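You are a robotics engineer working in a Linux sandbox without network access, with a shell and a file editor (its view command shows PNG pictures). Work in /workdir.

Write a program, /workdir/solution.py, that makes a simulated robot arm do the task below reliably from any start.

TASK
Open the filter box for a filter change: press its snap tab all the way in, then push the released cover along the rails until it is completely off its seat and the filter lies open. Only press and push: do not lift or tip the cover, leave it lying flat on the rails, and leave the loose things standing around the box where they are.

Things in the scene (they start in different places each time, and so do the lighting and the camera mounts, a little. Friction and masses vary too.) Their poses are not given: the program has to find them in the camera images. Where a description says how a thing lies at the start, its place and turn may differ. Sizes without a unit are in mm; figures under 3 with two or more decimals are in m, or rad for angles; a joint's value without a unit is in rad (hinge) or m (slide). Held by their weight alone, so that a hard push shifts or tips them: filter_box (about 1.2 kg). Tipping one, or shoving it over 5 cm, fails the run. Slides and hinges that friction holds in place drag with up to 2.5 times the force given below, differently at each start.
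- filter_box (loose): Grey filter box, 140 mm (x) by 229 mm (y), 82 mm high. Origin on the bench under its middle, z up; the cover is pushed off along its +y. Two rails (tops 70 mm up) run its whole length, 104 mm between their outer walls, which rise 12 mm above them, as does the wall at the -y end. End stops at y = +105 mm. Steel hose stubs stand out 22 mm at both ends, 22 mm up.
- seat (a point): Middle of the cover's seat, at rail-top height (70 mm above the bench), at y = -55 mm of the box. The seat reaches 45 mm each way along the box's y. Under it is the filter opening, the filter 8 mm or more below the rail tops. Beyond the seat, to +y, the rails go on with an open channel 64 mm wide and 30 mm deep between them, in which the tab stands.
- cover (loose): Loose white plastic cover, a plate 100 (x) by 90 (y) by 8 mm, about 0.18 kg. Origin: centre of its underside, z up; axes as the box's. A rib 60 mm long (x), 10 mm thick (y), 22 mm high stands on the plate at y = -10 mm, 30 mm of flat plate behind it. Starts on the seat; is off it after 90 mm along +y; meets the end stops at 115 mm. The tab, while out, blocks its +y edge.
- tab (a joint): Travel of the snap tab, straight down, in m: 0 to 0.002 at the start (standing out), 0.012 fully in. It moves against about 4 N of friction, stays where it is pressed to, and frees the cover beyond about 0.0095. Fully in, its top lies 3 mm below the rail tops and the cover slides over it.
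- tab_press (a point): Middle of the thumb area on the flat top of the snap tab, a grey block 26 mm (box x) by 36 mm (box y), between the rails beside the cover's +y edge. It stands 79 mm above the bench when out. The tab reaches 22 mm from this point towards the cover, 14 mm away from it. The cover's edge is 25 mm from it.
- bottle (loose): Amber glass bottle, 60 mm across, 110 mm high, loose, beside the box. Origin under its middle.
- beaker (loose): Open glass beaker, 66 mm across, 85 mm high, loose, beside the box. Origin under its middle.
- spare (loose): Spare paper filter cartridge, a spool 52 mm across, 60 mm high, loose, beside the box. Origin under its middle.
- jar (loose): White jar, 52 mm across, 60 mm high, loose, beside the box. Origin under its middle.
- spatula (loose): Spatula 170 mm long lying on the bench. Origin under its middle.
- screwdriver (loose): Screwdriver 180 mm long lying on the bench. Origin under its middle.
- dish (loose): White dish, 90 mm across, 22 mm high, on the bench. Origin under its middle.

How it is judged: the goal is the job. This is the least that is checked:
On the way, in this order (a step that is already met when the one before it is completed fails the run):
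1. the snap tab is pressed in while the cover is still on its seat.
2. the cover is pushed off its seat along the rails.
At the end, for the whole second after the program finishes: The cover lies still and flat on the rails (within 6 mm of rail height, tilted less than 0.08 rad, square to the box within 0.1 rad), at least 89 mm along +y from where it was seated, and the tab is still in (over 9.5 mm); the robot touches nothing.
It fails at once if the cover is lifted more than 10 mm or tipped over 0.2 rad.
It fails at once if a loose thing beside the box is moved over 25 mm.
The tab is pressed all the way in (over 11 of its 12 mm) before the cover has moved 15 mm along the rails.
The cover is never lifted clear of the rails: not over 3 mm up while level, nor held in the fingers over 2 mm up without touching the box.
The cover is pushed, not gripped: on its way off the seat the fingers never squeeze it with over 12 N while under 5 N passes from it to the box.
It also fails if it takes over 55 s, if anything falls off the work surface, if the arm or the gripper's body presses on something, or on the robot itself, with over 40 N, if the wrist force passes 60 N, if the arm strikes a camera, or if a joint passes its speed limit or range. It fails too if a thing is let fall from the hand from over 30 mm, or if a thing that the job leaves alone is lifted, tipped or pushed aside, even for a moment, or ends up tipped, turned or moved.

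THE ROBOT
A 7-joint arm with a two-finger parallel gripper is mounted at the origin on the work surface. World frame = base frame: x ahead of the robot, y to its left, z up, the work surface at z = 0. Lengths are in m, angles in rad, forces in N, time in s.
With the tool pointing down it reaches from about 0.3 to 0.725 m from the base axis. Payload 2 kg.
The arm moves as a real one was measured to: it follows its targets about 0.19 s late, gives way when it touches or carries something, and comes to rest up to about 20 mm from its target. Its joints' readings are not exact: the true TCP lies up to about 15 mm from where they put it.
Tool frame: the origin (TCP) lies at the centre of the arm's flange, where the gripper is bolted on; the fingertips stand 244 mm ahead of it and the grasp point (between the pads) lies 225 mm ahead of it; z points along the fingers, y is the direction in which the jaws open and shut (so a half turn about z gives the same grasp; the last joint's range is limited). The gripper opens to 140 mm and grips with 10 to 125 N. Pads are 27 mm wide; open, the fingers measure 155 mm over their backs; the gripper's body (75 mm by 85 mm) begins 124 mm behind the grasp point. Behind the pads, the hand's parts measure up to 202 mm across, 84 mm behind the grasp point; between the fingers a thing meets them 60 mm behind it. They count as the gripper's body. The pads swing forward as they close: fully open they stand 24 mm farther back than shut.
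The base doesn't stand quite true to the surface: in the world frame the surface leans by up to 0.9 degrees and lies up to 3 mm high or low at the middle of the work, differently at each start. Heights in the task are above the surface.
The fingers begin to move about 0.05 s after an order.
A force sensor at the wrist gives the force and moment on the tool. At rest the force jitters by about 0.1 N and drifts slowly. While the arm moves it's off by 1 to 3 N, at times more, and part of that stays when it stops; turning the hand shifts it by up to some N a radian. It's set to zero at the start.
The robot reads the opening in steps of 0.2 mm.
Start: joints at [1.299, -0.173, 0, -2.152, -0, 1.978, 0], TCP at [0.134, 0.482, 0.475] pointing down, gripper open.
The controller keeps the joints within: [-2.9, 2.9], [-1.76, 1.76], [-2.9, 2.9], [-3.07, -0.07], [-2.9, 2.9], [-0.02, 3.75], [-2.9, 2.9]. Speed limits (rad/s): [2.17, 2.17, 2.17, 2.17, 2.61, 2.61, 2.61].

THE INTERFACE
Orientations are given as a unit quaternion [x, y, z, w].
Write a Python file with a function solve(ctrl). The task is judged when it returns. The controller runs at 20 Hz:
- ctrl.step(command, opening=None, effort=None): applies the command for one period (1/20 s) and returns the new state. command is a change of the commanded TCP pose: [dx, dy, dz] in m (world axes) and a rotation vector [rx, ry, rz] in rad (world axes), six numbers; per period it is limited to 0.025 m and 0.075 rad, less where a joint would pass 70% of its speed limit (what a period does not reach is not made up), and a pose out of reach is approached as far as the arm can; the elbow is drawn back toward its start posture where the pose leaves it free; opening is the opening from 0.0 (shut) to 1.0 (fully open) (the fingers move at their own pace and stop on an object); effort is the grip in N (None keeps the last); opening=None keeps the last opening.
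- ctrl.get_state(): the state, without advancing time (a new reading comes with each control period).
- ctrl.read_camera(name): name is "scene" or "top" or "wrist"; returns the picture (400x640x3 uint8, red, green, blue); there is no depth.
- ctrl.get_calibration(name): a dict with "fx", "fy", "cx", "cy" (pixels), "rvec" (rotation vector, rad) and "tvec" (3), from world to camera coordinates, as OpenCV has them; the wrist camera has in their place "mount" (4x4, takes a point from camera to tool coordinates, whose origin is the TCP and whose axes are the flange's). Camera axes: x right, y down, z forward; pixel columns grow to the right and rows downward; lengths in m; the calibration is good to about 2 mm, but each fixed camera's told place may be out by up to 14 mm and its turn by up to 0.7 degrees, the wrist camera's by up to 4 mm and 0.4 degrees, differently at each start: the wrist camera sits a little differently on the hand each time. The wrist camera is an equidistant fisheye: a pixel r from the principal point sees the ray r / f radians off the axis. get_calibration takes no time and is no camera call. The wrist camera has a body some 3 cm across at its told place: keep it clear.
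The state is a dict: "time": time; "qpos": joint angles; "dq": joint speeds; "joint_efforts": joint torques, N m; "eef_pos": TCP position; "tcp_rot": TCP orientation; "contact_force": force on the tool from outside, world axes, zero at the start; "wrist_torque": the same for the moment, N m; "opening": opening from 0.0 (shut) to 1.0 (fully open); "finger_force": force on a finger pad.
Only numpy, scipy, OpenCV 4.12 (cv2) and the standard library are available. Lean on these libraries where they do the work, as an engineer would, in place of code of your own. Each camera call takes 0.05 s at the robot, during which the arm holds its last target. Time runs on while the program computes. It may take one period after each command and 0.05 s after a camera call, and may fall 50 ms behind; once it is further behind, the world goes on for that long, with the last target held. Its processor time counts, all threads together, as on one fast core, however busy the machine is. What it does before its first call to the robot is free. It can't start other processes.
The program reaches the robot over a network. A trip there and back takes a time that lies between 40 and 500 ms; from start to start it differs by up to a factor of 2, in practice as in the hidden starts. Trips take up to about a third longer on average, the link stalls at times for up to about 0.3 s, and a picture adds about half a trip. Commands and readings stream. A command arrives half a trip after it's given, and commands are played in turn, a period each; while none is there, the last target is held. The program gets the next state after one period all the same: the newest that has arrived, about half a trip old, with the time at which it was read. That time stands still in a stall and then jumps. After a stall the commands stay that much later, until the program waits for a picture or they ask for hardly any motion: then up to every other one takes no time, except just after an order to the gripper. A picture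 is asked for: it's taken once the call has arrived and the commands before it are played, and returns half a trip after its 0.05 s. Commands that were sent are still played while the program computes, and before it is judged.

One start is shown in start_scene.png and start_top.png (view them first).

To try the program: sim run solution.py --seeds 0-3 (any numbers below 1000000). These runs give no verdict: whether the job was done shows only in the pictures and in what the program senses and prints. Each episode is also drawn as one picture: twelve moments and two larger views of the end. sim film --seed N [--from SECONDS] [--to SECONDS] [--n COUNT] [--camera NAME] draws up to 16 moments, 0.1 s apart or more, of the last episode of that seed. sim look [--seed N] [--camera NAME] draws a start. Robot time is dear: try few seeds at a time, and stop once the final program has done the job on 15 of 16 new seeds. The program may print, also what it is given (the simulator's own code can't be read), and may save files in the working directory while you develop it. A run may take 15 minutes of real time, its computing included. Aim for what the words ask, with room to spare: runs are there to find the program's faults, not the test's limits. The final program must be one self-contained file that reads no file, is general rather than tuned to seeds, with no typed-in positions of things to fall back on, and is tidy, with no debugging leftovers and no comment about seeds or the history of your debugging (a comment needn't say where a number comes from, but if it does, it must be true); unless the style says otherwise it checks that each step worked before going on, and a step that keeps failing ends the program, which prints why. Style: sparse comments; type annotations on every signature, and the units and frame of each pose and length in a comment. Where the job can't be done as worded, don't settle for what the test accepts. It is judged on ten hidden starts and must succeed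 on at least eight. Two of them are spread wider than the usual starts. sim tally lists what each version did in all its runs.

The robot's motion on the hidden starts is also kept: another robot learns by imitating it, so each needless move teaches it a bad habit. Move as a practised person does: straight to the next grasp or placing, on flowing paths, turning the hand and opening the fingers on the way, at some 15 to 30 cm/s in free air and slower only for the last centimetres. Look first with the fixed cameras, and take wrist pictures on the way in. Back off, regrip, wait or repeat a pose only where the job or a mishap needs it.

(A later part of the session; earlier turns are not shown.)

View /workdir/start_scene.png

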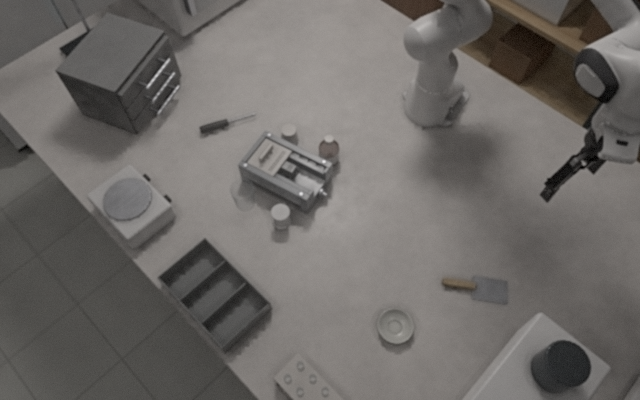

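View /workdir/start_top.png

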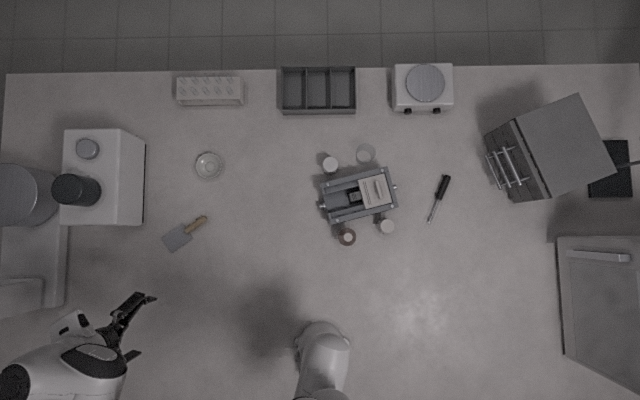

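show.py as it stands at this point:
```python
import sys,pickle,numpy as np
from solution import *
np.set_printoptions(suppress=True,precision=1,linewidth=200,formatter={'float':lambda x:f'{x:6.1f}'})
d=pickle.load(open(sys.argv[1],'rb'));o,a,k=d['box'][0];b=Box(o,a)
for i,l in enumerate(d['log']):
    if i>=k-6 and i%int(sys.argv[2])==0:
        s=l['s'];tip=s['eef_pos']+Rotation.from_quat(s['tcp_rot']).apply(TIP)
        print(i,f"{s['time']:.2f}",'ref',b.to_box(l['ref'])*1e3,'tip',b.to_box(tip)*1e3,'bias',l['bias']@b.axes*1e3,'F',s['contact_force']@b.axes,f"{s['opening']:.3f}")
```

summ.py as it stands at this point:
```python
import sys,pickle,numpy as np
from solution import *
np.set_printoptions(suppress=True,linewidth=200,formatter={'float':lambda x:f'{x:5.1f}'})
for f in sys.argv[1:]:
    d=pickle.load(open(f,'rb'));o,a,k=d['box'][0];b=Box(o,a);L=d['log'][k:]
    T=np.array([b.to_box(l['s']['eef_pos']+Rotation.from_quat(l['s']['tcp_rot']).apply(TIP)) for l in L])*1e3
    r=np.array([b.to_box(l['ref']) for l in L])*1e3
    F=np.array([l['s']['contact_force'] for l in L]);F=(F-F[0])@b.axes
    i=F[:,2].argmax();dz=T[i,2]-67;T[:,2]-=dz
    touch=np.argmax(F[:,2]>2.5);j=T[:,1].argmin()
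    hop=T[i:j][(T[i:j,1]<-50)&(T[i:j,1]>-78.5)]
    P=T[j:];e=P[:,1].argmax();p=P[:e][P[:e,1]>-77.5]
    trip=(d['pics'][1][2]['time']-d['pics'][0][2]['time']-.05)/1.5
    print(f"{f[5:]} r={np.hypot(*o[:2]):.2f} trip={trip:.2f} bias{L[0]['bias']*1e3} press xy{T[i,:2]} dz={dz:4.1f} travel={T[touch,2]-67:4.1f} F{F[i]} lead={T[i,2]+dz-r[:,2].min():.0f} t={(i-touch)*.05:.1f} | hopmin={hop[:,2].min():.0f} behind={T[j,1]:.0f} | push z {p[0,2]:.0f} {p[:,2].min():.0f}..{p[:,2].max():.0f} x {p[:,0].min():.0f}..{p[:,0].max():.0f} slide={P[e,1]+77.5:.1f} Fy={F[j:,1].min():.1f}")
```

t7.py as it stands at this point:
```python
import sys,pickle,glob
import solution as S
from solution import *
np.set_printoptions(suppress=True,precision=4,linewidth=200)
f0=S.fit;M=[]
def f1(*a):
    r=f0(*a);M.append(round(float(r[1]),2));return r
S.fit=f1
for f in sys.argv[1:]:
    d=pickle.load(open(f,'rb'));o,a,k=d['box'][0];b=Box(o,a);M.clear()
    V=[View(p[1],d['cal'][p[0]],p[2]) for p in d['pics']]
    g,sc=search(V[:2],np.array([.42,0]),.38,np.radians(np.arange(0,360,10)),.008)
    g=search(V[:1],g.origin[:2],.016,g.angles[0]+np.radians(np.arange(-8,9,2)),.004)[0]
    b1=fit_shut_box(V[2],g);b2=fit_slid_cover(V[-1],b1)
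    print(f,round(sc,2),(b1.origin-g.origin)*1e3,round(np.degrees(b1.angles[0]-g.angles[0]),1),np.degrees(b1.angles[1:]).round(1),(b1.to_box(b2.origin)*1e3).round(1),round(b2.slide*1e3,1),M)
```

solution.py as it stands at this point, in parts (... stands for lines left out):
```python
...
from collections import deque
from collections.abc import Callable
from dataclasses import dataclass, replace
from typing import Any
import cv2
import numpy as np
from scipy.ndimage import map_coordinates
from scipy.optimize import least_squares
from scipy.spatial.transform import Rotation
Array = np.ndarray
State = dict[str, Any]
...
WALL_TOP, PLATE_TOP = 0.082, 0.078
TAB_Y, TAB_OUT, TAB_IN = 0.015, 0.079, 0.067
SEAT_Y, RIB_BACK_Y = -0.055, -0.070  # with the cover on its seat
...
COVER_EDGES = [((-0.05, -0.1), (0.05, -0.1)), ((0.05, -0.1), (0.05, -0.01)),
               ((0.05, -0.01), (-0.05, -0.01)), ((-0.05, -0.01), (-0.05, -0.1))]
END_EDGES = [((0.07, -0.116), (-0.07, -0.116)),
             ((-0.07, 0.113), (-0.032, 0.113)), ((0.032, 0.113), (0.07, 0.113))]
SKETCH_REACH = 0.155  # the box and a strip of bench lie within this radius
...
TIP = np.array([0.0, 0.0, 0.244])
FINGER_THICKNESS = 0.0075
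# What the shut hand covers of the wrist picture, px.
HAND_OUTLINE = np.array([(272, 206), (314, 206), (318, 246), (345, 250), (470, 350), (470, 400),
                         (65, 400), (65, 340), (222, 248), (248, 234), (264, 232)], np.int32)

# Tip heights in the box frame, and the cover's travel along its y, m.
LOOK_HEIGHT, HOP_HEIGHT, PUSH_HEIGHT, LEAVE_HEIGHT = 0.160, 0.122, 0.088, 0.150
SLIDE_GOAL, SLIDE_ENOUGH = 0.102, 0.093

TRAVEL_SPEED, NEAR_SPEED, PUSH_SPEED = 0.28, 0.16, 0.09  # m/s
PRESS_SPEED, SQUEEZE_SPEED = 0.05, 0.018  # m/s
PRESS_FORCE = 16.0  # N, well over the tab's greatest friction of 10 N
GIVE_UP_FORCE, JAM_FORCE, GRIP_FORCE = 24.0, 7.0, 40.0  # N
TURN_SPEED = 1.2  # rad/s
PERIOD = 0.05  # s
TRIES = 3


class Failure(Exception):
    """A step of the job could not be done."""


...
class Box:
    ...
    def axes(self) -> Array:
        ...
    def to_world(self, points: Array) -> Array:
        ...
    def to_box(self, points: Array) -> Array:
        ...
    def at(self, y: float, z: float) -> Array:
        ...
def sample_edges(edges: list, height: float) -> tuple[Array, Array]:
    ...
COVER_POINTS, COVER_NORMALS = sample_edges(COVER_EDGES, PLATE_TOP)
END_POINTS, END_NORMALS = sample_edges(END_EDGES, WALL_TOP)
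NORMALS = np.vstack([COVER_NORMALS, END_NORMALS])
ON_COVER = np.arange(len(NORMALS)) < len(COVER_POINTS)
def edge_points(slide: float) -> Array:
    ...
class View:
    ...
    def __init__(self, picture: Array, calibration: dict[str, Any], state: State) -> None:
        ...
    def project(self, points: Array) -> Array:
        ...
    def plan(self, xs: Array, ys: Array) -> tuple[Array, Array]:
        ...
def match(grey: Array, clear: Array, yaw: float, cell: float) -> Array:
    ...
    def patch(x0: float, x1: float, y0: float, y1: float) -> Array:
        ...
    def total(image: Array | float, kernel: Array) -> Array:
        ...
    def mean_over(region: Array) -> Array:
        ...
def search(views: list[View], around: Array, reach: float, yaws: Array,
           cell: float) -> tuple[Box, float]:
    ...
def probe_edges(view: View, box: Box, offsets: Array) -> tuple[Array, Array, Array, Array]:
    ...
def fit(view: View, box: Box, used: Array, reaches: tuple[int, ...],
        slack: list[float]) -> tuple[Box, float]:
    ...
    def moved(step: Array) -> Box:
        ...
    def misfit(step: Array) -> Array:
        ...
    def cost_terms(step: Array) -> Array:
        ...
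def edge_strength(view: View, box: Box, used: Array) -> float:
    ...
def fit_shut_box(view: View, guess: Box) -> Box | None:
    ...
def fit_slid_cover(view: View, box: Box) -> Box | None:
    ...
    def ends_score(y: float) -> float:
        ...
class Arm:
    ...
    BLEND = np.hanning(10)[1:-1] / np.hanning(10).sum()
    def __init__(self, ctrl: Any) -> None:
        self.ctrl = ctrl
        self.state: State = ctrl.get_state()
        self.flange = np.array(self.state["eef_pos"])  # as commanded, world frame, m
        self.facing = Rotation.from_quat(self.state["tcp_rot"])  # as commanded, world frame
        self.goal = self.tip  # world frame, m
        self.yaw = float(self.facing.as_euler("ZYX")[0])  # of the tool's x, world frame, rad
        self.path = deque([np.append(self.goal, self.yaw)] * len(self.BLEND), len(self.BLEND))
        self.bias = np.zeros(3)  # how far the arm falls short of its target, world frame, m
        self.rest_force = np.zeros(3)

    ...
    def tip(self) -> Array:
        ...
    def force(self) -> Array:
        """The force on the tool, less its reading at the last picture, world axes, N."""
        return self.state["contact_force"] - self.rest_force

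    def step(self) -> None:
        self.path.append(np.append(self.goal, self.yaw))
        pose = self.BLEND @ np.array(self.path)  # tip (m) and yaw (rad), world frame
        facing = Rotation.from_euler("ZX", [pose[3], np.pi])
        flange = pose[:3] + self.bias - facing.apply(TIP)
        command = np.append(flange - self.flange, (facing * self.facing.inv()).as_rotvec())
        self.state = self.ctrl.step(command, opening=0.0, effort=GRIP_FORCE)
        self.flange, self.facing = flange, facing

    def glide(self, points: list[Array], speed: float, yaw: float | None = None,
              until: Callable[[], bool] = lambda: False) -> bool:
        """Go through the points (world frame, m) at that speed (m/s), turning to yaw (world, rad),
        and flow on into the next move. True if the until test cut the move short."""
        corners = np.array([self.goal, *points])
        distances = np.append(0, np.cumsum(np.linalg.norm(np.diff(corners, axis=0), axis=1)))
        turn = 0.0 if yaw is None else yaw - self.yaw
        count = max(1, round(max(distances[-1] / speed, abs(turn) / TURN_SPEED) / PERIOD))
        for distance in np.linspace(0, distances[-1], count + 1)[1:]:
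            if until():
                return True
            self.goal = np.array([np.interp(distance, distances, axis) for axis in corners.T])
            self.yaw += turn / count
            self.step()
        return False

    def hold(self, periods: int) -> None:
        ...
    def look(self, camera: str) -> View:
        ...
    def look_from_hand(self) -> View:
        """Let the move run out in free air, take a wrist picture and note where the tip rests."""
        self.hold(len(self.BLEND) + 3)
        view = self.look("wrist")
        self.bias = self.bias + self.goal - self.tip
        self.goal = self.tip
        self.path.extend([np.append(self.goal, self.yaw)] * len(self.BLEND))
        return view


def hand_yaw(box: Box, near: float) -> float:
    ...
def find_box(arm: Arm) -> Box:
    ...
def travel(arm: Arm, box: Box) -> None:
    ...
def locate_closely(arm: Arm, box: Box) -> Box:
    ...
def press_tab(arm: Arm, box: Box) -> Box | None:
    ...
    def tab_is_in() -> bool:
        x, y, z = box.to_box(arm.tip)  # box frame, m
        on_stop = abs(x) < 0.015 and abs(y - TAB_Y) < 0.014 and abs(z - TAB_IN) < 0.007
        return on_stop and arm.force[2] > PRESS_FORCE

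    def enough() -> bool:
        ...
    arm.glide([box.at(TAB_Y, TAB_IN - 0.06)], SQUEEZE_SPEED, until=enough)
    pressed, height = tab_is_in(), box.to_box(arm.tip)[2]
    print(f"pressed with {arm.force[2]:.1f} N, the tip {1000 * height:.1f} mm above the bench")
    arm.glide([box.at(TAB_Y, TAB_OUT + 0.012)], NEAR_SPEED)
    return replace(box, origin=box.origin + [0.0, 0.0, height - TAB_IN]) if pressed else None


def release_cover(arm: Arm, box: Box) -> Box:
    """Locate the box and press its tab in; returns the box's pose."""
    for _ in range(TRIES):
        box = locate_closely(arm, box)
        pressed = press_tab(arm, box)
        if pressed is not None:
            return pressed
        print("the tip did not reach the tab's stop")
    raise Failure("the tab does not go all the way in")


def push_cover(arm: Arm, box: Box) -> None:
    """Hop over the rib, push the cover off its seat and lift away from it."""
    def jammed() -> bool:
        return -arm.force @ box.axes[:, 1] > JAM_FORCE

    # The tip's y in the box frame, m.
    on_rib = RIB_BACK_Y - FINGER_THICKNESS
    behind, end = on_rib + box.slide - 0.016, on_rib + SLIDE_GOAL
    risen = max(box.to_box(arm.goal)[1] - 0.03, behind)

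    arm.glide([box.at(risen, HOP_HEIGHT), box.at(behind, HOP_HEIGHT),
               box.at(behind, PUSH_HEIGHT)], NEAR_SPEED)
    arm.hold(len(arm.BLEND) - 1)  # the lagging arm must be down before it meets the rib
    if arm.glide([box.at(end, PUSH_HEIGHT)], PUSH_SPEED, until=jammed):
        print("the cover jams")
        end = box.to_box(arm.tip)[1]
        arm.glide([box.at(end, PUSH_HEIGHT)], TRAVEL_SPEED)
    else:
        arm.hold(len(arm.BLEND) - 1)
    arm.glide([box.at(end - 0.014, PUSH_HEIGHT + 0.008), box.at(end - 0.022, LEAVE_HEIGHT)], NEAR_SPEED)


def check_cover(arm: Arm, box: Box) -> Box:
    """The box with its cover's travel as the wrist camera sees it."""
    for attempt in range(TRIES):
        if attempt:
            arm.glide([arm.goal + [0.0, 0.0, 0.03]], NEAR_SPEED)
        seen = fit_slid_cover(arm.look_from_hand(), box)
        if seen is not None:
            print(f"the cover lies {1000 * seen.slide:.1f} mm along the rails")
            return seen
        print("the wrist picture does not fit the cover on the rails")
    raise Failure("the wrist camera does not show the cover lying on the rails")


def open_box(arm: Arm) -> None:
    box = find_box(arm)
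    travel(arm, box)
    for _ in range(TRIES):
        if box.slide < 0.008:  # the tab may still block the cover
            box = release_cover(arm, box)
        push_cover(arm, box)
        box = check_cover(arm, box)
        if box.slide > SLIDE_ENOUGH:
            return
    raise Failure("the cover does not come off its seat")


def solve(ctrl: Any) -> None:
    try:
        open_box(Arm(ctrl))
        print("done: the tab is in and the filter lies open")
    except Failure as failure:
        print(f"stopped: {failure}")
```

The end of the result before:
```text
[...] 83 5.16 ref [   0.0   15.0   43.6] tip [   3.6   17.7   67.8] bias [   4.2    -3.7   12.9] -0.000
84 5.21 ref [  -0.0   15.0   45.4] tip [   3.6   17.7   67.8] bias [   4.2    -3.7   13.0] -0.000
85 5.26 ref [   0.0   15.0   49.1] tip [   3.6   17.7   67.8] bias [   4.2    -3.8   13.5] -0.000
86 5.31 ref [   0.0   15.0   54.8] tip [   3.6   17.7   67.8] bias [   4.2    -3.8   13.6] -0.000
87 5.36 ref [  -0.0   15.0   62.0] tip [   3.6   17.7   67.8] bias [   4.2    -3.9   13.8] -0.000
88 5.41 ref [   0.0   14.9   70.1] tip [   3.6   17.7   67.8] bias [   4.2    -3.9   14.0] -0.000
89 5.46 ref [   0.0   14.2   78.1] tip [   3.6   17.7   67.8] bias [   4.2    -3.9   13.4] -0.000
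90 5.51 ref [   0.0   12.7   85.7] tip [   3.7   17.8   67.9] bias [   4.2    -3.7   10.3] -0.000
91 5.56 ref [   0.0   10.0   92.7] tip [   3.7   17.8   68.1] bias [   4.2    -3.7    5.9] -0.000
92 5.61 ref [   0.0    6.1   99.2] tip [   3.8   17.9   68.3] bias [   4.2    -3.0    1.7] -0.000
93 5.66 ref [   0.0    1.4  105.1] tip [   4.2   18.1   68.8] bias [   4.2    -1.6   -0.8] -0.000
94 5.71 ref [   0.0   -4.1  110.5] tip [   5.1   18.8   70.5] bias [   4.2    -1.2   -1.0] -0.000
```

```bash
cd /workdir; python3 - <<'E'
s=open('solution.py').read()
def rep(a,b):
    global s
    assert s.count(a)==1,a
    s=s.replace(a,b)
rep('''        self.rest_force = np.zeros(3)
''','''        self.forces = deque([np.zeros(3)], 3)  # the latest readings, world axes, N
        self.rest_force = np.zeros(3)  # the reading at the last picture, world axes, N
''')
rep('''        """The force on the tool, less its reading at the last picture, world axes, N."""
        return self.state["contact_force"] - self.rest_force''','''        """The contact force on the tool without the spikes of impacts, world axes, N."""
        return np.median(self.forces, axis=0) - self.rest_force''')
rep('''        self.state = self.ctrl.step(command, opening=0.0, effort=GRIP_FORCE)
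        self.flange, self.facing = flange, facing
''','''        state = self.ctrl.step(command, opening=0.0, effort=GRIP_FORCE)
        if state["time"] > self.state["time"]:
            self.forces.append(state["contact_force"])
        self.state, self.flange, self.facing = state, flange, facing
''')
rep("until: Callable[[], bool] = lambda: False","until: Callable[[], bool] | None = None")
rep("if until():","if until is not None and until():")
rep("abs(z - TAB_IN) < 0.007","-0.01 < z - TAB_IN < 0.007")
rep("PRESS_FORCE = 16.0","PRESS_FORCE = 15.0")
rep("0.122, 0.088,","0.122, 0.086,")
rep("box.slide - 0.016","box.slide - 0.018")
open('solution.py','w').write(s)
E
cat > fault1.txt <<'E'
_pt=press_tab;_n=[0]
def press_tab(arm,box):
    _n[0]+=1
    if _n[0]==1:
        _B.append((box.origin,box.angles,len(arm.ctrl.log)))
        print('FAULT: press skipped');arm.glide([box.at(TAB_Y,0.1)],NEAR_SPEED);return box
    print('box now',Box(*_B[0][:2]).to_box(box.origin)*1e3)
    return _pt(arm,box)
E
cat > fault2.txt <<'E'
_pc=push_cover;_n=[0,0]
def push_cover(arm,box):
    global SLIDE_GOAL
    _n[0]+=1;SLIDE_GOAL=0.06 if _n[0]==1 else 0.102
    _pc(arm,box)
_pt=press_tab
def press_tab(arm,box):
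    _n[1]+=1
    if _n[1]==1:
        print('FAULT: press aimed 26 mm off, then a short push');box=replace(box,origin=box.at(-0.026,0))
    return _pt(arm,box)
E
cat solution.py wrap.txt fault1.txt > devf1.py; cat solution.py wrap.txt fault2.txt > devf2.py; sim run devf1.py --seeds 9; sim run devf2.py --seeds 10
```

```text
seed 9: ran (11.61 s, 0.4 s of it while the program computed)
  peaks (forces smoothed over 0.04 s; joint_speed as a share of its limit): {'wrist_N': 3.73, 'joint_speed': 0.2}
  printed:
    FAULT: press skipped
    the wrist picture does not fit the cover on the rails
    the wrist picture does not fit the cover on the rails
    the wrist picture does not fit the cover on the rails
    stopped: the wrist camera does not show the cover lying on the rails
    /workdir/data/r220356752.pkl
seed 9 drawn, picture: /workdir/pics/film_14_9.png
1 run
seed 10: ran (21.46 s, 0.61 s of it while the program computed)
  peaks (forces smoothed over 0.04 s; joint_speed as a share of its limit): {'wrist_N': 28.76, 'joint_speed': 0.22}
  printed:
    FAULT: press aimed 26 mm off, then a short push
    pressed with 24.3 N, the tip 80.3 mm above the bench
    the tip did not reach the tab's stop
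    pressed with 15.4 N, the tip 70.6 mm above the bench
    the cover lies 47.9 mm along the rails
    the cover lies 87.2 mm along the rails
    the cover lies 89.3 mm along the rails
    stopped: the cover does not come off its seat
    /workdir/data/r220373757.pkl
seed 10 drawn, picture: /workdir/pics/film_15_10.png
1 run
```

```bash
cd /workdir; python3 show.py data/r220356752.pkl 3; python3 show.py data/r220373757.pkl 4; python3 - <<'E'
import pickle,cv2,numpy as np
a=[p[1] for p in pickle.load(open('data/r220356752.pkl','rb'))['pics'] if p[0]=='wrist'][:4]
b=[p[1] for p in pickle.load(open('data/r220373757.pkl','rb'))['pics'] if p[0]=='wrist'][1:5]
cv2.imwrite('z.png',np.vstack([np.hstack([i[80:330,100:500,::-1] for i in r]) for r in(a,b)]))
E
```

View /workdir/z.png

```text
51 3.27 ref [   6.0   20.6  154.0] tip [ -10.1   34.4  178.4] bias [   0.0    0.0    0.0] F [  -0.6   -0.8   -0.1] 0.000
54 3.42 ref [   6.0   20.5  153.9] tip [  -5.3   25.0  159.7] bias [   0.0    0.0    0.0] F [  -0.7   -0.8   -1.3] 0.000
57 3.87 ref [  -2.5   20.9  149.0] tip [  -1.2   21.0  150.5] bias [   8.5   -0.5    4.7] F [  -1.0   -0.9   -0.3] 0.000
60 4.01 ref [  -2.1   20.0  141.6] tip [  -0.9   20.8  150.8] bias [   8.5   -0.5    4.7] F [  -1.0   -0.7   -0.6] 0.000
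63 4.17 ref [  -1.0   17.3  120.8] tip [  -0.9   20.8  150.8] bias [   8.5   -0.5    4.7] F [  -1.0   -0.5   -0.3] 0.000
66 4.32 ref [  -0.2    9.4  107.9] tip [   1.3   19.9  147.2] bias [   8.5   -0.5    4.7] F [  -1.1   -0.4    1.2] 0.000
69 4.47 ref [  -0.0   -8.2  115.5] tip [   4.1   16.6  131.4] bias [   8.5   -0.5    4.7] F [  -0.6    0.3   -0.1] 0.000
72 4.62 ref [  -0.0  -30.5  121.5] tip [   3.0    7.7  115.2] bias [   8.5   -0.5    4.7] F [  -0.4    0.0   -1.4] 0.000
75 4.77 ref [  -0.0  -54.6  122.0] tip [   1.4   -9.0  113.8] bias [   8.5   -0.5    4.7] F [  -1.3   -0.7   -0.7] 0.000
78 4.91 ref [   0.0  -78.2  121.4] tip [   4.8  -31.0  120.7] bias [   8.5   -0.5    4.7] F [  -0.1    0.2    0.5] 0.000
81 5.07 ref [   0.0  -92.9  111.9] tip [   6.0  -56.7  125.7] bias [   8.5   -0.5    4.7] F [  -1.0   -0.3   -0.1] 0.000
84 5.22 ref [   0.0  -95.3   93.5] tip [   5.4  -79.2  125.0] bias [   8.5   -0.5    4.7] F [  -0.7   -1.2    0.2] 0.000
87 5.37 ref [  -0.0  -95.3   86.2] tip [   1.2  -92.9  116.1] bias [   8.5   -0.5    4.7] F [  -0.7   -1.7    0.5] 0.000
90 5.52 ref [   0.0  -94.7   86.0] tip [  -0.8  -95.8  100.6] bias [   8.5   -0.5    4.7] F [  -1.5   -0.9    0.0] 0.000
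93 5.67 ref [   0.0  -88.0   86.0] tip [  -0.1  -94.4   89.5] bias [   8.5   -0.5    4.7] F [  -0.8   -0.8   -0.9] 0.000
96 5.82 ref [  -0.0  -75.4   86.0] tip [   0.7  -92.2   87.0] bias [   8.5   -0.5    4.7] F [  -1.0   -1.1   -0.2] 0.000
99 5.97 ref [  -0.0  -62.0   86.0] tip [   2.8  -87.3   86.9] bias [   8.5   -0.5    4.7] F [  -1.4   -0.5   -0.4] 0.000
102 6.11 ref [   0.0  -48.7   86.0] tip [   6.5  -77.9   86.8] bias [   8.5   -0.5    4.7] F [  -1.6   -2.3    0.5] -0.000
105 6.27 ref [  -0.0  -35.4   86.0] tip [  10.2  -68.7   87.0] bias [   8.5   -0.5    4.7] F [  -1.3   -4.7    1.3] -0.000
108 6.42 ref [   0.0  -22.1   86.0] tip [  12.5  -57.0   87.3] bias [   8.5   -0.5    4.7] F [  -1.2   -4.0    0.8] -0.000
111 6.57 ref [   0.0   -8.8   86.0] tip [  13.7  -42.7   87.6] bias [   8.5   -0.5    4.7] F [  -0.9   -2.9    0.8] -0.000
114 6.72 ref [   0.0    4.5   86.0] tip [  14.1  -28.3   88.0] bias [   8.5   -0.5    4.7] F [  -1.2   -3.7    0.8] -0.000
117 6.87 ref [   0.0   17.2   86.0] tip [  13.9  -15.1   88.3] bias [   8.5   -0.5    4.7] F [  -1.0   -3.9    1.2] -0.000
120 7.02 ref [  -0.0   23.9   86.0] tip [  13.7   -2.7   88.6] bias [   8.5   -0.5    4.7] F [  -1.3   -3.6    1.3] -0.000
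123 7.17 ref [   0.0   24.3   86.1] tip [  13.4    9.1   88.9] bias [   8.5   -0.5    4.7] F [  -0.7   -3.5    1.0] -0.000
126 7.32 ref [   0.0   18.8   90.3] tip [  13.1   16.9   89.1] bias [   8.5   -0.5    4.7] F [  -0.8   -2.7    1.0] -0.000
129 7.47 ref [  -0.0    9.6  106.6] tip [  12.7   18.3   89.2] bias [   8.5   -0.5    4.7] F [  -1.2   -3.3    0.0] -0.000
132 7.62 ref [   0.0    5.4  129.8] tip [  13.1   17.5   90.2] bias [   8.5   -0.5    4.7] F [  -1.2   -0.4   -1.1] -0.000
135 7.77 ref [   0.0    3.0  146.6] tip [  14.3   14.4  100.2] bias [   8.5   -0.5    4.7] F [  -1.1   -0.1   -1.5] -0.000
138 7.92 ref [   0.0    2.5  150.0] tip [  14.5   10.6  122.2] bias [   8.5   -0.5    4.7] F [  -1.2   -0.8   -0.9] -0.000
141 8.07 ref [   0.0    2.5  150.0] tip [  15.3    8.0  143.1] bias [   8.5   -0.5    4.7] F [  -0.5   -0.9    1.1] -0.000
144 8.43 ref [  14.2    7.1  151.3] tip [  13.9    7.0  150.1] bias [  -5.7   -5.1    4.5] F [  -1.6   -0.4   -0.6] -0.000
147 8.57 ref [  14.2    6.7  162.3] tip [  13.8    7.0  150.1] bias [  -5.7   -5.1    4.5] F [  -1.5   -0.3   -0.6] -0.000
150 8.72 ref [  14.1    6.3  177.0] tip [  13.3    7.0  150.3] bias [  -5.7   -5.1    4.5] F [  -1.3   -0.1   -0.9] -0.000
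153 8.88 ref [  14.1    6.2  180.2] tip [  13.1    6.8  156.7] bias [  -5.7   -5.1    4.5] F [  -0.4   -0.5   -1.5] -0.000
156 9.03 ref [  14.1    6.2  180.2] tip [  14.6    6.3  170.0] bias [  -5.7   -5.1    4.5] F [  -1.3   -0.4   -0.3] -0.000
159 9.39 ref [  14.7    5.9  179.3] tip [  14.4    6.0  178.2] bias [  -6.2   -4.8    6.4] F [  -1.0   -0.6   -0.3] -0.000
162 9.54 ref [  14.7    5.6  190.4] tip [  14.4    6.0  178.2] bias [  -6.2   -4.8    6.4] F [  -0.9   -0.6   -0.3] -0.000
165 9.69 ref [  14.6    5.1  205.0] tip [  13.9    6.1  178.7] bias [  -6.2   -4.8    6.4] F [  -1.2   -0.8   -0.9] -0.000
168 9.84 ref [  14.6    5.1  208.2] tip [  13.7    6.0  186.4] bias [  -6.2   -4.8    6.4] F [  -1.1   -0.9   -1.0] -0.000
171 9.99 ref [  14.6    5.1  208.2] tip [  14.9    5.5  200.4] bias [  -6.2   -4.8    6.4] F [  -0.8   -0.6   -0.2] -0.000
60 3.73 ref [ -16.6   47.2  155.5] tip [ -35.7   49.9  176.6] bias [   0.0    0.0    0.0] F [   1.5    0.2    1.0] 0.000
64 4.35 ref [ -23.6   43.1  149.8] tip [ -22.6   44.0  152.2] bias [   7.5    3.6    4.8] F [   0.5    1.0   -0.1] 0.000
68 4.55 ref [ -16.5   34.6  135.0] tip [ -22.4   43.9  152.4] bias [   7.5    3.6    4.8] F [   0.5    0.9   -0.1] 0.000
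72 4.75 ref [  -4.9   20.9  110.6] tip [ -19.6   41.2  149.5] bias [   7.5    3.6    4.8] F [  -0.1    1.2    0.7] 0.000
76 4.94 ref [  -0.1   15.1   90.1] tip [  -9.5   29.6  132.6] bias [   7.5    3.6    4.8] F [   0.7    1.5    0.8] 0.000
80 5.15 ref [   0.0   15.0   77.0] tip [   0.0   16.5  106.4] bias [   7.5    3.6    4.8] F [   0.2   -0.6   -0.4] 0.000
84 5.35 ref [  -0.0   15.0   67.2] tip [   3.9   14.2   88.0] bias [   7.5    3.6    4.8] F [   0.9    0.7   -0.5] 0.000
88 5.54 ref [   0.0   15.0   57.5] tip [   5.9   16.0   80.7] bias [   7.5    3.6    4.8] F [  -0.4    0.3    4.2] 0.000
92 5.75 ref [   0.0   15.0   49.2] tip [   5.9   16.0   80.5] bias [   7.5    3.6    4.8] F [  -4.3   -0.9   15.4] 0.000
96 5.94 ref [   0.0   15.0   45.0] tip [   5.9   15.9   80.4] bias [   7.5    3.6    4.8] F [  -6.1   -1.3   20.2] 0.000
100 6.15 ref [   0.0   15.0   41.4] tip [   5.9   15.9   80.4] bias [   7.5    3.6    4.8] F [  -6.9   -1.9   22.9] 0.000
104 6.34 ref [   0.0   15.0   37.8] tip [   5.9   15.9   80.3] bias [   7.5    3.6    4.8] F [  -7.5   -2.0   25.0] 0.000
108 6.55 ref [   0.0   15.0   42.6] tip [   5.9   15.9   80.3] bias [   7.5    3.6    4.8] F [  -8.4   -2.4   27.2] 0.000
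112 6.75 ref [   0.0   15.1   70.9] tip [   5.9   15.9   80.3] bias [   7.5    3.6    4.8] F [  -7.1   -2.0   24.1] 0.000
116 6.95 ref [   0.0   19.7  102.4] tip [   6.1   16.0   80.7] bias [   7.5    3.6    4.8] F [  -1.6   -1.3    7.1] 0.000
120 7.15 ref [   0.0   30.9  133.2] tip [   8.2   19.6   84.3] bias [   7.5    3.6    4.8] F [   1.0    0.6   -2.0] 0.000
124 7.35 ref [  -0.0   39.8  156.7] tip [  11.0   31.6  108.8] bias [   7.5    3.6    4.8] F [   0.4    0.5   -0.2] 0.000
128 7.55 ref [  -0.0   41.0  160.0] tip [  11.9   44.3  142.4] bias [   7.5    3.6    4.8] F [   0.3    0.5    0.9] 0.000
132 8.07 ref [  10.8   49.8  159.5] tip [  10.8   49.1  159.6] bias [  -3.4   -5.3    5.1] F [   0.6    0.6   -0.2] 0.000
136 8.27 ref [   8.3   47.8  147.5] tip [  10.8   49.0  159.6] bias [  -3.4   -5.3    5.1] F [   0.5    1.0   -0.1] 0.000
140 8.47 ref [   2.5   43.1  119.0] tip [   9.9   48.5  158.6] bias [  -3.4   -5.3    5.1] F [   1.0    1.1    1.2] 0.000
144 8.67 ref [  -1.1   40.0   94.1] tip [   1.5   43.4  141.7] bias [  -3.4   -5.3    5.1] F [   0.5    0.5    1.4] 0.000
148 8.86 ref [  -1.3   39.7   79.0] tip [  -4.8   38.1  112.9] bias [  -3.4   -5.3    5.1] F [   0.1    0.7   -0.5] 0.000
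152 9.06 ref [  -1.3   39.6   69.0] tip [  -8.0   35.8   90.7] bias [  -3.4   -5.3    5.1] F [   0.9    0.6   -0.5] 0.000
156 9.26 ref [  -1.3   39.5   59.3] tip [  -7.8   35.7   80.1] bias [  -3.4   -5.3    5.1] F [  -0.7    0.3    3.7] 0.000
160 9.46 ref [  -1.3   39.4   50.2] tip [  -7.9   35.8   77.4] bias [  -3.4   -5.3    5.1] F [  -1.0    0.5    4.5] 0.000
164 9.67 ref [  -1.3   39.3   45.2] tip [  -7.8   36.1   69.9] bias [  -3.4   -5.3    5.1] F [  -5.5   -1.3   28.7] 0.000
168 9.87 ref [  -1.3   39.3   41.7] tip [  -7.6   36.0   70.0] bias [  -3.4   -5.3    5.1] F [  -3.8    0.2   14.2] 0.000
172 10.07 ref [  -1.3   39.2   38.1] tip [  -7.6   36.0   70.0] bias [  -3.4   -5.3    5.1] F [  -4.5   -0.0   16.1] 0.000
176 10.26 ref [  -1.3   39.3   42.7] tip [  -7.6   36.0   69.9] bias [  -3.4   -5.3    5.1] F [  -5.4   -0.3   18.7] 0.000
180 10.46 ref [  -1.3   39.5   70.5] tip [  -7.6   36.0   70.0] bias [  -3.4   -5.3    5.1] F [  -5.4   -0.3   18.0] 0.000
184 10.67 ref [  -1.3   31.2   99.4] tip [  -7.4   36.2   70.4] bias [  -3.4   -5.3    5.1] F [  -3.2    0.1    2.9] 0.000
188 10.86 ref [  -1.4    9.3  120.7] tip [  -3.5   35.6   77.9] bias [  -3.4   -5.3    5.1] F [   0.2    1.0   -1.7] 0.000
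192 11.07 ref [  -1.5  -21.0  125.7] tip [  -0.1   23.8  104.2] bias [  -3.4   -5.3    5.1] F [   0.3    1.3   -0.5] 0.000
196 11.27 ref [  -1.6  -52.9  125.4] tip [   1.3   -2.4  123.5] bias [  -3.4   -5.3    5.1] F [   0.5    1.2    1.1] 0.000
200 11.47 ref [  -1.7  -69.6  110.0] tip [   3.3  -36.4  126.6] bias [  -3.4   -5.3    5.1] F [   1.2    1.1   -0.2] 0.000
204 11.67 ref [  -1.7  -70.6   91.4] tip [   1.1  -64.8  123.1] bias [  -3.4   -5.3    5.1] F [   0.5    0.0    0.4] 0.000
208 11.86 ref [  -1.7  -70.0   90.2] tip [  -6.2  -72.9  108.7] bias [  -3.4   -5.3    5.1] F [   0.1    0.1    0.8] 0.000
212 12.07 ref [  -1.7  -59.1   90.1] tip [  -8.6  -73.1   95.3] bias [  -3.4   -5.3    5.1] F [   0.6    1.1   -0.5] 0.000
216 12.27 ref [  -1.6  -40.9   89.9] tip [  -8.2  -69.1   94.3] bias [  -3.4   -5.3    5.1] F [   1.0   -0.3    0.2] 0.000
220 12.47 ref [  -1.5  -22.6   89.7] tip [  -8.1  -55.9   94.7] bias [  -3.4   -5.3    5.1] F [  -0.1    0.3   -0.2] 0.000
224 12.66 ref [  -1.5   -4.4   89.5] tip [  -8.5  -40.6   95.1] bias [  -3.4   -5.3    5.1] F [   0.8    0.2   -0.5] -0.000
228 12.87 ref [  -1.4    6.5   89.3] tip [  -9.3  -22.9   95.6] bias [  -3.4   -5.3    5.1] F [   1.2   -0.5    0.5] -0.000
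232 13.07 ref [  -1.4    6.2   89.9] tip [ -10.4   -6.9   95.7] bias [  -3.4   -5.3    5.1] F [   0.7    0.9    0.6] -0.000
236 13.27 ref [  -1.4   -4.9  103.3] tip [ -10.8   -1.8   95.6] bias [  -3.4   -5.3    5.1] F [   0.7   -0.1    0.7] -0.000
240 13.47 ref [  -1.4  -11.4  133.4] tip [  -9.8   -2.4   96.3] bias [  -3.4   -5.3    5.1] F [   0.5    0.8   -0.2] -0.000
244 13.67 ref [  -1.4  -13.9  152.4] tip [  -2.8   -8.0  110.0] bias [  -3.4   -5.3    5.1] F [   0.5    0.8   -1.2] -0.000
248 13.87 ref [  -1.4  -14.0  153.6] tip [   0.3  -12.3  139.6] bias [  -3.4   -5.3    5.1] F [   0.8    0.3    0.6] -0.000
252 14.34 ref [  -0.6  -13.5  153.0] tip [  -0.8  -13.1  154.1] bias [  -4.2   -6.2    4.5] F [   0.7    1.0   -0.2] -0.000
256 14.54 ref [  -1.0  -19.3  134.3] tip [  -0.8  -13.2  154.1] bias [  -4.2   -6.2    4.5] F [   0.4    0.9   -0.0] -0.000
260 14.74 ref [  -1.3  -23.1  103.3] tip [  -3.2  -15.7  150.6] bias [  -4.2   -6.2    4.5] F [   0.2    1.3    1.1] -0.000
264 14.94 ref [  -1.4  -23.3   89.9] tip [  -7.3  -22.1  127.4] bias [  -4.2   -6.2    4.5] F [   0.2    0.7    0.3] -0.000
268 15.13 ref [  -1.4  -21.4   89.7] tip [  -9.4  -24.7   99.6] bias [  -4.2   -6.2    4.5] F [   1.1    0.7   -1.4] -0.000
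272 15.34 ref [  -1.4   -7.6   89.5] tip [  -9.4  -24.7   91.4] bias [  -4.2   -6.2    4.5] F [   0.3    0.7    0.3] -0.000
276 15.53 ref [  -1.4   10.4   89.3] tip [  -8.9  -22.5   91.6] bias [  -4.2   -6.2    4.5] F [   0.7    0.0   -0.1] -0.000
280 15.74 ref [  -1.4   28.5   89.1] tip [  -9.9   -8.7   92.1] bias [  -4.2   -6.2    4.5] F [   0.6   -0.1    0.3] -0.000
284 15.93 ref [  -1.4   44.6   88.9] tip [ -11.4    8.5   92.7] bias [  -4.2   -6.2    4.5] F [   1.1    0.2   -0.4] -0.000
288 16.13 ref [  -1.4   48.7   88.8] tip [ -11.8   25.3   93.1] bias [  -4.2   -6.2    4.5] F [   1.5   -0.4   -0.2] -0.000
292 16.34 ref [  -1.4   43.1   93.2] tip [ -11.8   37.1   93.4] bias [  -4.2   -6.2    4.5] F [   1.0    0.5    0.2] -0.000
296 16.53 ref [  -1.3   32.4  117.1] tip [ -11.7   38.1   93.5] bias [  -4.2   -6.2    4.5] F [   0.5    0.4   -0.1] -0.000
300 16.74 ref [  -1.3   28.5  145.7] tip [  -6.2   35.3   99.0] bias [  -4.2   -6.2    4.5] F [   0.5    1.1   -0.8] -0.000
304 16.94 ref [  -1.3   27.5  153.1] tip [  -1.8   29.6  123.6] bias [  -4.2   -6.2    4.5] F [   0.9    0.7   -0.4] -0.000
308 17.14 ref [  -1.3   27.5  153.1] tip [  -0.5   27.5  149.0] bias [  -4.2   -6.2    4.5] F [   0.4    0.5    1.4] -0.000
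312 17.57 ref [  -1.6   24.6  146.0] tip [  -1.9   27.1  153.0] bias [  -3.9   -5.9    4.5] F [   0.6    0.9   -0.3] -0.000
316 17.76 ref [  -1.4   17.7  117.8] tip [  -1.9   26.6  152.9] bias [  -3.9   -5.9    4.5] F [   0.5    0.7    0.2] -0.000
320 17.96 ref [  -1.3   16.6   92.7] tip [  -6.5   21.1  141.7] bias [  -3.9   -5.9    4.5] F [   0.9    0.7    1.4] -0.000
324 18.17 ref [  -1.3   16.6   89.2] tip [  -8.4   15.6  111.6] bias [  -3.9   -5.9    4.5] F [   0.7   -0.1   -0.8] -0.000
328 18.37 ref [  -1.4   24.2   89.1] tip [  -9.7   15.2   92.4] bias [  -3.9   -5.9    4.5] F [   0.6    0.7   -0.6] -0.000
332 18.56 ref [  -1.4   41.7   88.9] tip [  -8.9   15.4   91.1] bias [  -3.9   -5.9    4.5] F [   0.5    0.1    0.2] -0.000
336 18.77 ref [  -1.4   49.2   88.8] tip [  -9.6   23.2   91.5] bias [  -3.9   -5.9    4.5] F [   0.3    0.1   -0.2] -0.000
340 18.96 ref [  -1.4   46.5   90.7] tip [ -11.8   37.0   92.0] bias [  -3.9   -5.9    4.5] F [   0.7    1.1   -0.2] -0.000
344 19.17 ref [  -1.4   34.7  109.6] tip [ -12.1   40.4   92.1] bias [  -3.9   -5.9    4.5] F [   0.7    0.2   -0.2] -0.000
348 19.36 ref [  -1.3   29.8  139.9] tip [  -8.4   38.5   94.9] bias [  -3.9   -5.9    4.5] F [   0.2    1.2   -1.3] -0.000
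352 19.56 ref [  -1.3   28.1  152.9] tip [  -2.3   32.1  114.5] bias [  -3.9   -5.9    4.5] F [   0.8    0.4   -0.9] -0.000
356 19.77 ref [  -1.3   28.1  153.1] tip [  -0.2   28.9  144.8] bias [  -3.9   -5.9    4.5] F [   0.5    0.9    1.1] -0.000
```

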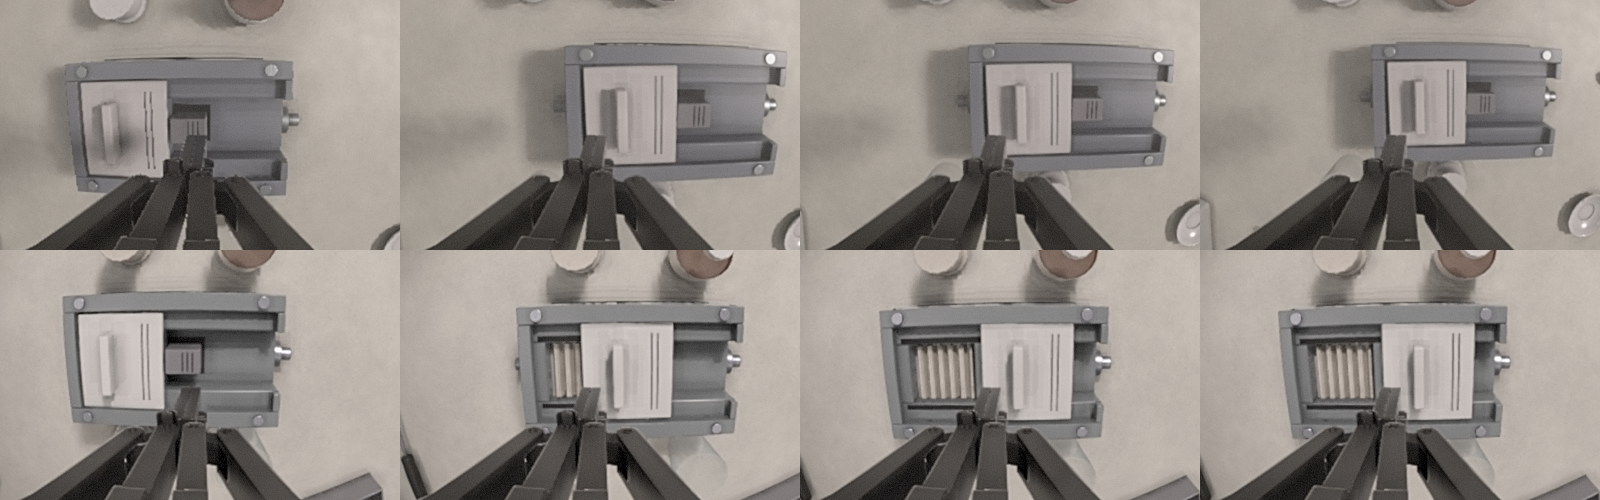

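```bash
cd /workdir; cat > t8.py <<'E'
import sys,pickle,glob
from solution import *
np.set_printoptions(suppress=True,linewidth=200,formatter={'float':lambda x:f'{x:5.1f}'})
A=[]
for f in sorted(glob.glob('data/r*.pkl')):
    if f[6:15] in('220098181','220356752','220373757'):continue
    d=pickle.load(open(f,'rb'));o,a,k=d['box'][0];b=Box(o,a);L=d['log'][k:]
    T=np.array([b.to_box(l['s']['eef_pos']+Rotation.from_quat(l['s']['tcp_rot']).apply(TIP)) for l in L])*1e3
    r=np.array([b.to_box(l['ref']) for l in L])*1e3;bi=L[0]['bias']@b.axes*1e3
    F=np.array([l['s']['contact_force'] for l in L]);i=F[:,2].argmax();j=T[:,1].argmin();e=j+T[j:,1].argmax();jr=r[:,1].argmin();er=jr+r[jr:,1].argmax()
    m=(j+e)//2+3;zr=r[(jr+er)//2,2]
    v=np.r_[T[i,:2]-[0,15]-bi[:2],T[j,1]-r[jr,1]-bi[1],T[e,1]-r[er,1]-bi[1],T[m,0]-bi[0],T[m,2]-zr-bi[2]]
    A.append(np.r_[bi,v]);print(f,o[:2].round(2).tolist(),round(np.degrees((a[0]+np.pi)%(2*np.pi)-np.pi)),'bias',bi,'raw press xy, behind y, end y, push x z',v)
A=np.array(A);w=A[:,3:]+A[:,[0,1,1,1,0,2]]
print('raw ',A[:,3:].mean(0),A[:,3:].std(0));print('bias',w.mean(0),w.std(0))
E
python3 t8.py
```

```text
data/r220218084.pkl [0.59, 0.07] 25 bias [  8.8  -0.6   4.9] raw press xy, behind y, end y, push x z [ -8.4   0.2   1.9   0.6   4.1  -5.9]
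data/r220218250.pkl [0.59, -0.03] -25 bias [  4.9   5.1   3.8] raw press xy, behind y, end y, push x z [ -6.5  -7.1   1.4  -0.7  -6.4  -0.3]
data/r220218702.pkl [0.6, -0.09] 4 bias [  8.3  -0.7   5.0] raw press xy, behind y, end y, push x z [ -8.1  -0.6   1.2   0.0   3.6  -5.7]
data/r220219039.pkl [0.59, -0.09] -25 bias [  7.0   4.7   5.3] raw press xy, behind y, end y, push x z [ -1.7  -2.7   0.9  -1.7  -7.4   0.7]
data/r220304164.pkl [0.47, 0.13] -17 bias [  4.2   6.1   4.1] raw press xy, behind y, end y, push x z [ -0.7  -3.5   1.8  -8.6  -4.2   0.2]
data/r220304500.pkl [0.52, 0.05] -14 bias [  6.8   5.0   4.8] raw press xy, behind y, end y, push x z [ -1.7  -3.0   1.6  -5.2  -6.0   0.5]
data/r220304501.pkl [0.46, 0.05] -8 bias [  5.5   3.3   3.5] raw press xy, behind y, end y, push x z [ -1.8  -2.0   2.8  -8.6  -6.6   0.3]
data/r220305462.pkl [0.55, 0.2] 15 bias [  7.9   3.3   5.0] raw press xy, behind y, end y, push x z [ -3.4  -3.2   0.4   0.4  -1.8  -1.8]
raw  [ -4.0  -2.7   1.5  -3.0  -3.1  -1.5] [  2.9   2.0   0.7   3.7   4.3   2.6]
bias [  2.6   0.5   4.8   0.3   3.6   3.1] [  2.4   1.6   2.5   3.1   5.5   2.4]
```

```bash
cd /workdir; python3 - <<'E'
s=open('solution.py').read()
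def rep(a,b):
    global s
    assert s.count(a)==1,a
    s=s.replace(a,b)
rep('''        """Let the move run out in free air, take a wrist picture and note where the tip rests."""
        self.hold(len(self.BLEND) + 3)
        view = self.look("wrist")
        self.bias = self.bias + self.goal - self.tip
        self.goal = self.tip
        self.path.extend([np.append(self.goal, self.yaw)] * len(self.BLEND))
        return view
''','''        """Let the move run out and take a wrist picture."""
        self.hold(len(self.BLEND) + 3)
        return self.look("wrist")

    def learn_bias(self) -> None:
        """At rest in free air: make up for the tip's present miss in all later moves."""
        self.bias = self.bias + self.goal - self.tip
        self.goal = self.tip
        self.path.extend([np.append(self.goal, self.yaw)] * len(self.BLEND))
''')
rep("# how far the arm falls short of its target, world frame, m","# added to the goal, world frame, m")
rep("abs(x) < 0.015 and abs(y - TAB_Y) < 0.014","abs(x) < 0.012 and abs(y - TAB_Y) < 0.012")
a=s.index('def release_cover');b=s.index('def check_cover')
s=s[:a]+'''def release_cover(arm: Arm, box: Box) -> Box:
    """Press the tab in, aiming afresh after a miss; returns the box's pose."""
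    for attempt in range(TRIES):
        if attempt:
            box = locate_closely(arm, box)
        pressed = press_tab(arm, box)
        if pressed is not None:
            return pressed
        print("the tip did not reach the tab's stop")
    raise Failure("the tab does not go all the way in")


def push_cover(arm: Arm, box: Box) -> None:
    """Hop over the rib, push the cover off its seat and lift away from it."""
    def tip_y() -> float:
        return box.to_box(arm.tip)[1]

    def jammed() -> bool:
        return (free_force - arm.force) @ box.axes[:, 1] > JAM_FORCE

    def far_enough() -> bool:
        return tip_y() + CREEP_SPEED * RESPONSE_TIME > end or jammed()

    # The tip's y in the box frame, m.
    on_rib = RIB_BACK_Y - FINGER_THICKNESS
    behind, end = on_rib + box.slide - 0.018, on_rib + SLIDE_GOAL
    risen = max(box.to_box(arm.goal)[1] - 0.03, behind)

    arm.glide([box.at(risen, HOP_HEIGHT), box.at(behind, HOP_HEIGHT),
               box.at(behind, PUSH_HEIGHT)], NEAR_SPEED)
    arm.hold(len(arm.BLEND) - 1)  # the lagging arm must be down before it meets the rib
    free_force = arm.force
    arm.glide([box.at(end - 0.022, PUSH_HEIGHT)], PUSH_SPEED, until=jammed)
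    arm.glide([box.at(end + 0.018, PUSH_HEIGHT)], CREEP_SPEED, until=far_enough)
    if jammed():
        print("the cover jams")
        end = tip_y()
        arm.glide([box.at(end, PUSH_HEIGHT)], TRAVEL_SPEED)
    else:
        arm.hold(len(arm.BLEND) - 2)
    arm.glide([box.at(end - 0.014, PUSH_HEIGHT + 0.008), box.at(end - 0.022, LEAVE_HEIGHT)],
              NEAR_SPEED)


'''+s[b:]
a=s.index('def open_box');b=s.index('def solve')
s=s[:a]+'''def open_box(arm: Arm) -> None:
    box = find_box(arm)
    travel(arm, box)
    box = locate_closely(arm, box)
    arm.learn_bias()
    box = release_cover(arm, box)
    for attempt in range(TRIES):
        if attempt and box.slide < 0.008:  # the tab may still block the cover
            box = release_cover(arm, locate_closely(arm, box))
        push_cover(arm, box)
        box = check_cover(arm, box)
        if box.slide > SLIDE_ENOUGH:
            return
    raise Failure("the cover does not come off its seat")


'''+s[b:]
rep("TRAVEL_SPEED, NEAR_SPEED, PUSH_SPEED = 0.28, 0.16, 0.09","TRAVEL_SPEED, NEAR_SPEED, PUSH_SPEED, CREEP_SPEED = 0.28, 0.16, 0.09, 0.03")
rep("PERIOD = 0.05  # s","PERIOD = 0.05  # s\nRESPONSE_TIME = 0.52  # s from a change of the goal until the readings show it")
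rep("24.0, 7.0, 40.0","24.0, 5.0, 40.0")
open('solution.py','w').write(s)
E
cat solution.py wrap.txt fault2.txt > devf2.py; sim run devf2.py --seeds 10;cat solution.py wrap.txt > dev.py; sim run dev.py --seeds 11-14 | tee out.txt; python3 summ.py $(grep -o 'data/r.*pkl' out.txt);python3 t7.py $(grep -o 'data/r.*pkl' out.txt)
```

```text
seed 10: ran (19.52 s, 0.55 s of it while the program computed)
  peaks (forces smoothed over 0.04 s; joint_speed as a share of its limit): {'wrist_N': 28.76, 'joint_speed': 0.22}
  printed:
    FAULT: press aimed 26 mm off, then a short push
    pressed with 24.3 N, the tip 80.3 mm above the bench
    the tip did not reach the tab's stop
    pressed with 15.7 N, the tip 70.7 mm above the bench
    the cover lies 54.5 mm along the rails
    the cover lies 96.7 mm along the rails
    done: the tab is in and the filter lies open
    /workdir/data/r220454113.pkl
seed 10 drawn, picture: /workdir/pics/film_16_10.png
1 run
seed 11: ran (12.45 s, 0.46 s of it while the program computed)
  peaks (forces smoothed over 0.04 s; joint_speed as a share of its limit): {'wrist_N': 18.86, 'joint_speed': 0.24}
  printed:
    pressed with 15.6 N, the tip 69.0 mm above the bench
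    the cover lies 98.4 mm along the rails
    done: the tab is in and the filter lies open
    /workdir/data/r220468039.pkl
seed 12: ran (12.23 s, 0.47 s of it while the program computed)
  peaks (forces smoothed over 0.04 s; joint_speed as a share of its limit): {'wrist_N': 18.54, 'joint_speed': 0.24}
  printed:
    pressed with 15.1 N, the tip 65.6 mm above the bench
    the cover lies 103.8 mm along the rails
    done: the tab is in and the filter lies open
    /workdir/data/r220466611.pkl
seed 13: ran (12.77 s, 0.47 s of it while the program computed)
  peaks (forces smoothed over 0.04 s; joint_speed as a share of its limit): {'wrist_N': 18.57, 'joint_speed': 0.27}
  printed:
    pressed with 15.3 N, the tip 65.3 mm above the bench
    the cover lies 110.2 mm along the rails
    done: the tab is in and the filter lies open
    /workdir/data/r220466617.pkl
seed 14: ran (12.92 s, 0.48 s of it while the program computed)
  peaks (forces smoothed over 0.04 s; joint_speed as a share of its limit): {'wrist_N': 21.83, 'joint_speed': 0.19}
  printed:
    pressed with 15.5 N, the tip 66.1 mm above the bench
    the cover lies 103.8 mm along the rails
    done: the tab is in and the filter lies open
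    /workdir/data/r220466960.pkl
seed 11 drawn, picture: /workdir/pics/film_20_11.png
seed 12 drawn, picture: /workdir/pics/film_20_12.png
seed 13 drawn, picture: /workdir/pics/film_20_13.png
seed 14 drawn, picture: /workdir/pics/film_20_14.png
4 run
r220468039.pkl r=0.49 trip=0.09 bias[  7.8   2.3   4.8] press xy[  4.9  18.4] dz= 2.0 travel= 9.7 F[ -4.4  -3.0  18.1] lead=35 t=1.2 | hopmin=118 behind=-89 | push z 91 89..91 x -2..5 slide=100.3 Fy=-1.5
r220466611.pkl r=0.50 trip=0.17 bias[  4.9   5.6   4.3] press xy[  3.3  17.8] dz=-1.5 travel=11.6 F[ -3.2  -4.2  18.1] lead=28 t=1.2 | hopmin=117 behind=-89 | push z 91 88..91 x -5..5 slide=104.7 Fy=-1.3
r220466617.pkl r=0.64 trip=0.15 bias[  6.9   4.9   5.2] press xy[  4.1  19.4] dz=-1.6 travel=12.2 F[ -1.6  -2.2  18.7] lead=32 t=0.6 | hopmin=117 behind=-89 | push z 90 89..91 x -2..2 slide=104.8 Fy=-1.9
r220466960.pkl r=0.51 trip=0.16 bias[  7.8   2.3   4.3] press xy[  3.9  14.1] dz=-1.1 travel=10.1 F[ -6.2  -0.1  21.2] lead=31 t=1.1 | hopmin=124 behind=-95 | push z 87 85..87 x 7..10 slide=103.6 Fy=-1.6
data/r220468039.pkl 0.6 [27.5575 -6.7479  1.8886] -2.5 [ 0.  -0.1] [ 0.   2.6 -0. ] 98.6 [1.0, 0.97, 1.0, 0.94]
data/r220466611.pkl 0.61 [  8.8437 -12.9703   8.0887] -1.8 [-1.3 -0.2] [ 0.  -0.8 -0. ] 103.7 [1.0, 0.99, 1.0, 0.96]
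data/r220466617.pkl 0.62 [ -0.8654 -13.0671  10.3246] -0.9 [-0.9 -0.1] [-0.  -3.9 -0.1] 110.2 [1.0, 0.95, 1.0, 0.93]
data/r220466960.pkl 0.66 [ 15.4671 -18.0649   7.8848] -2.7 [-2.  -0.3] [ 0.  -0.8 -0. ] 103.8 [1.0, 0.97, 1.0, 1.0]
```

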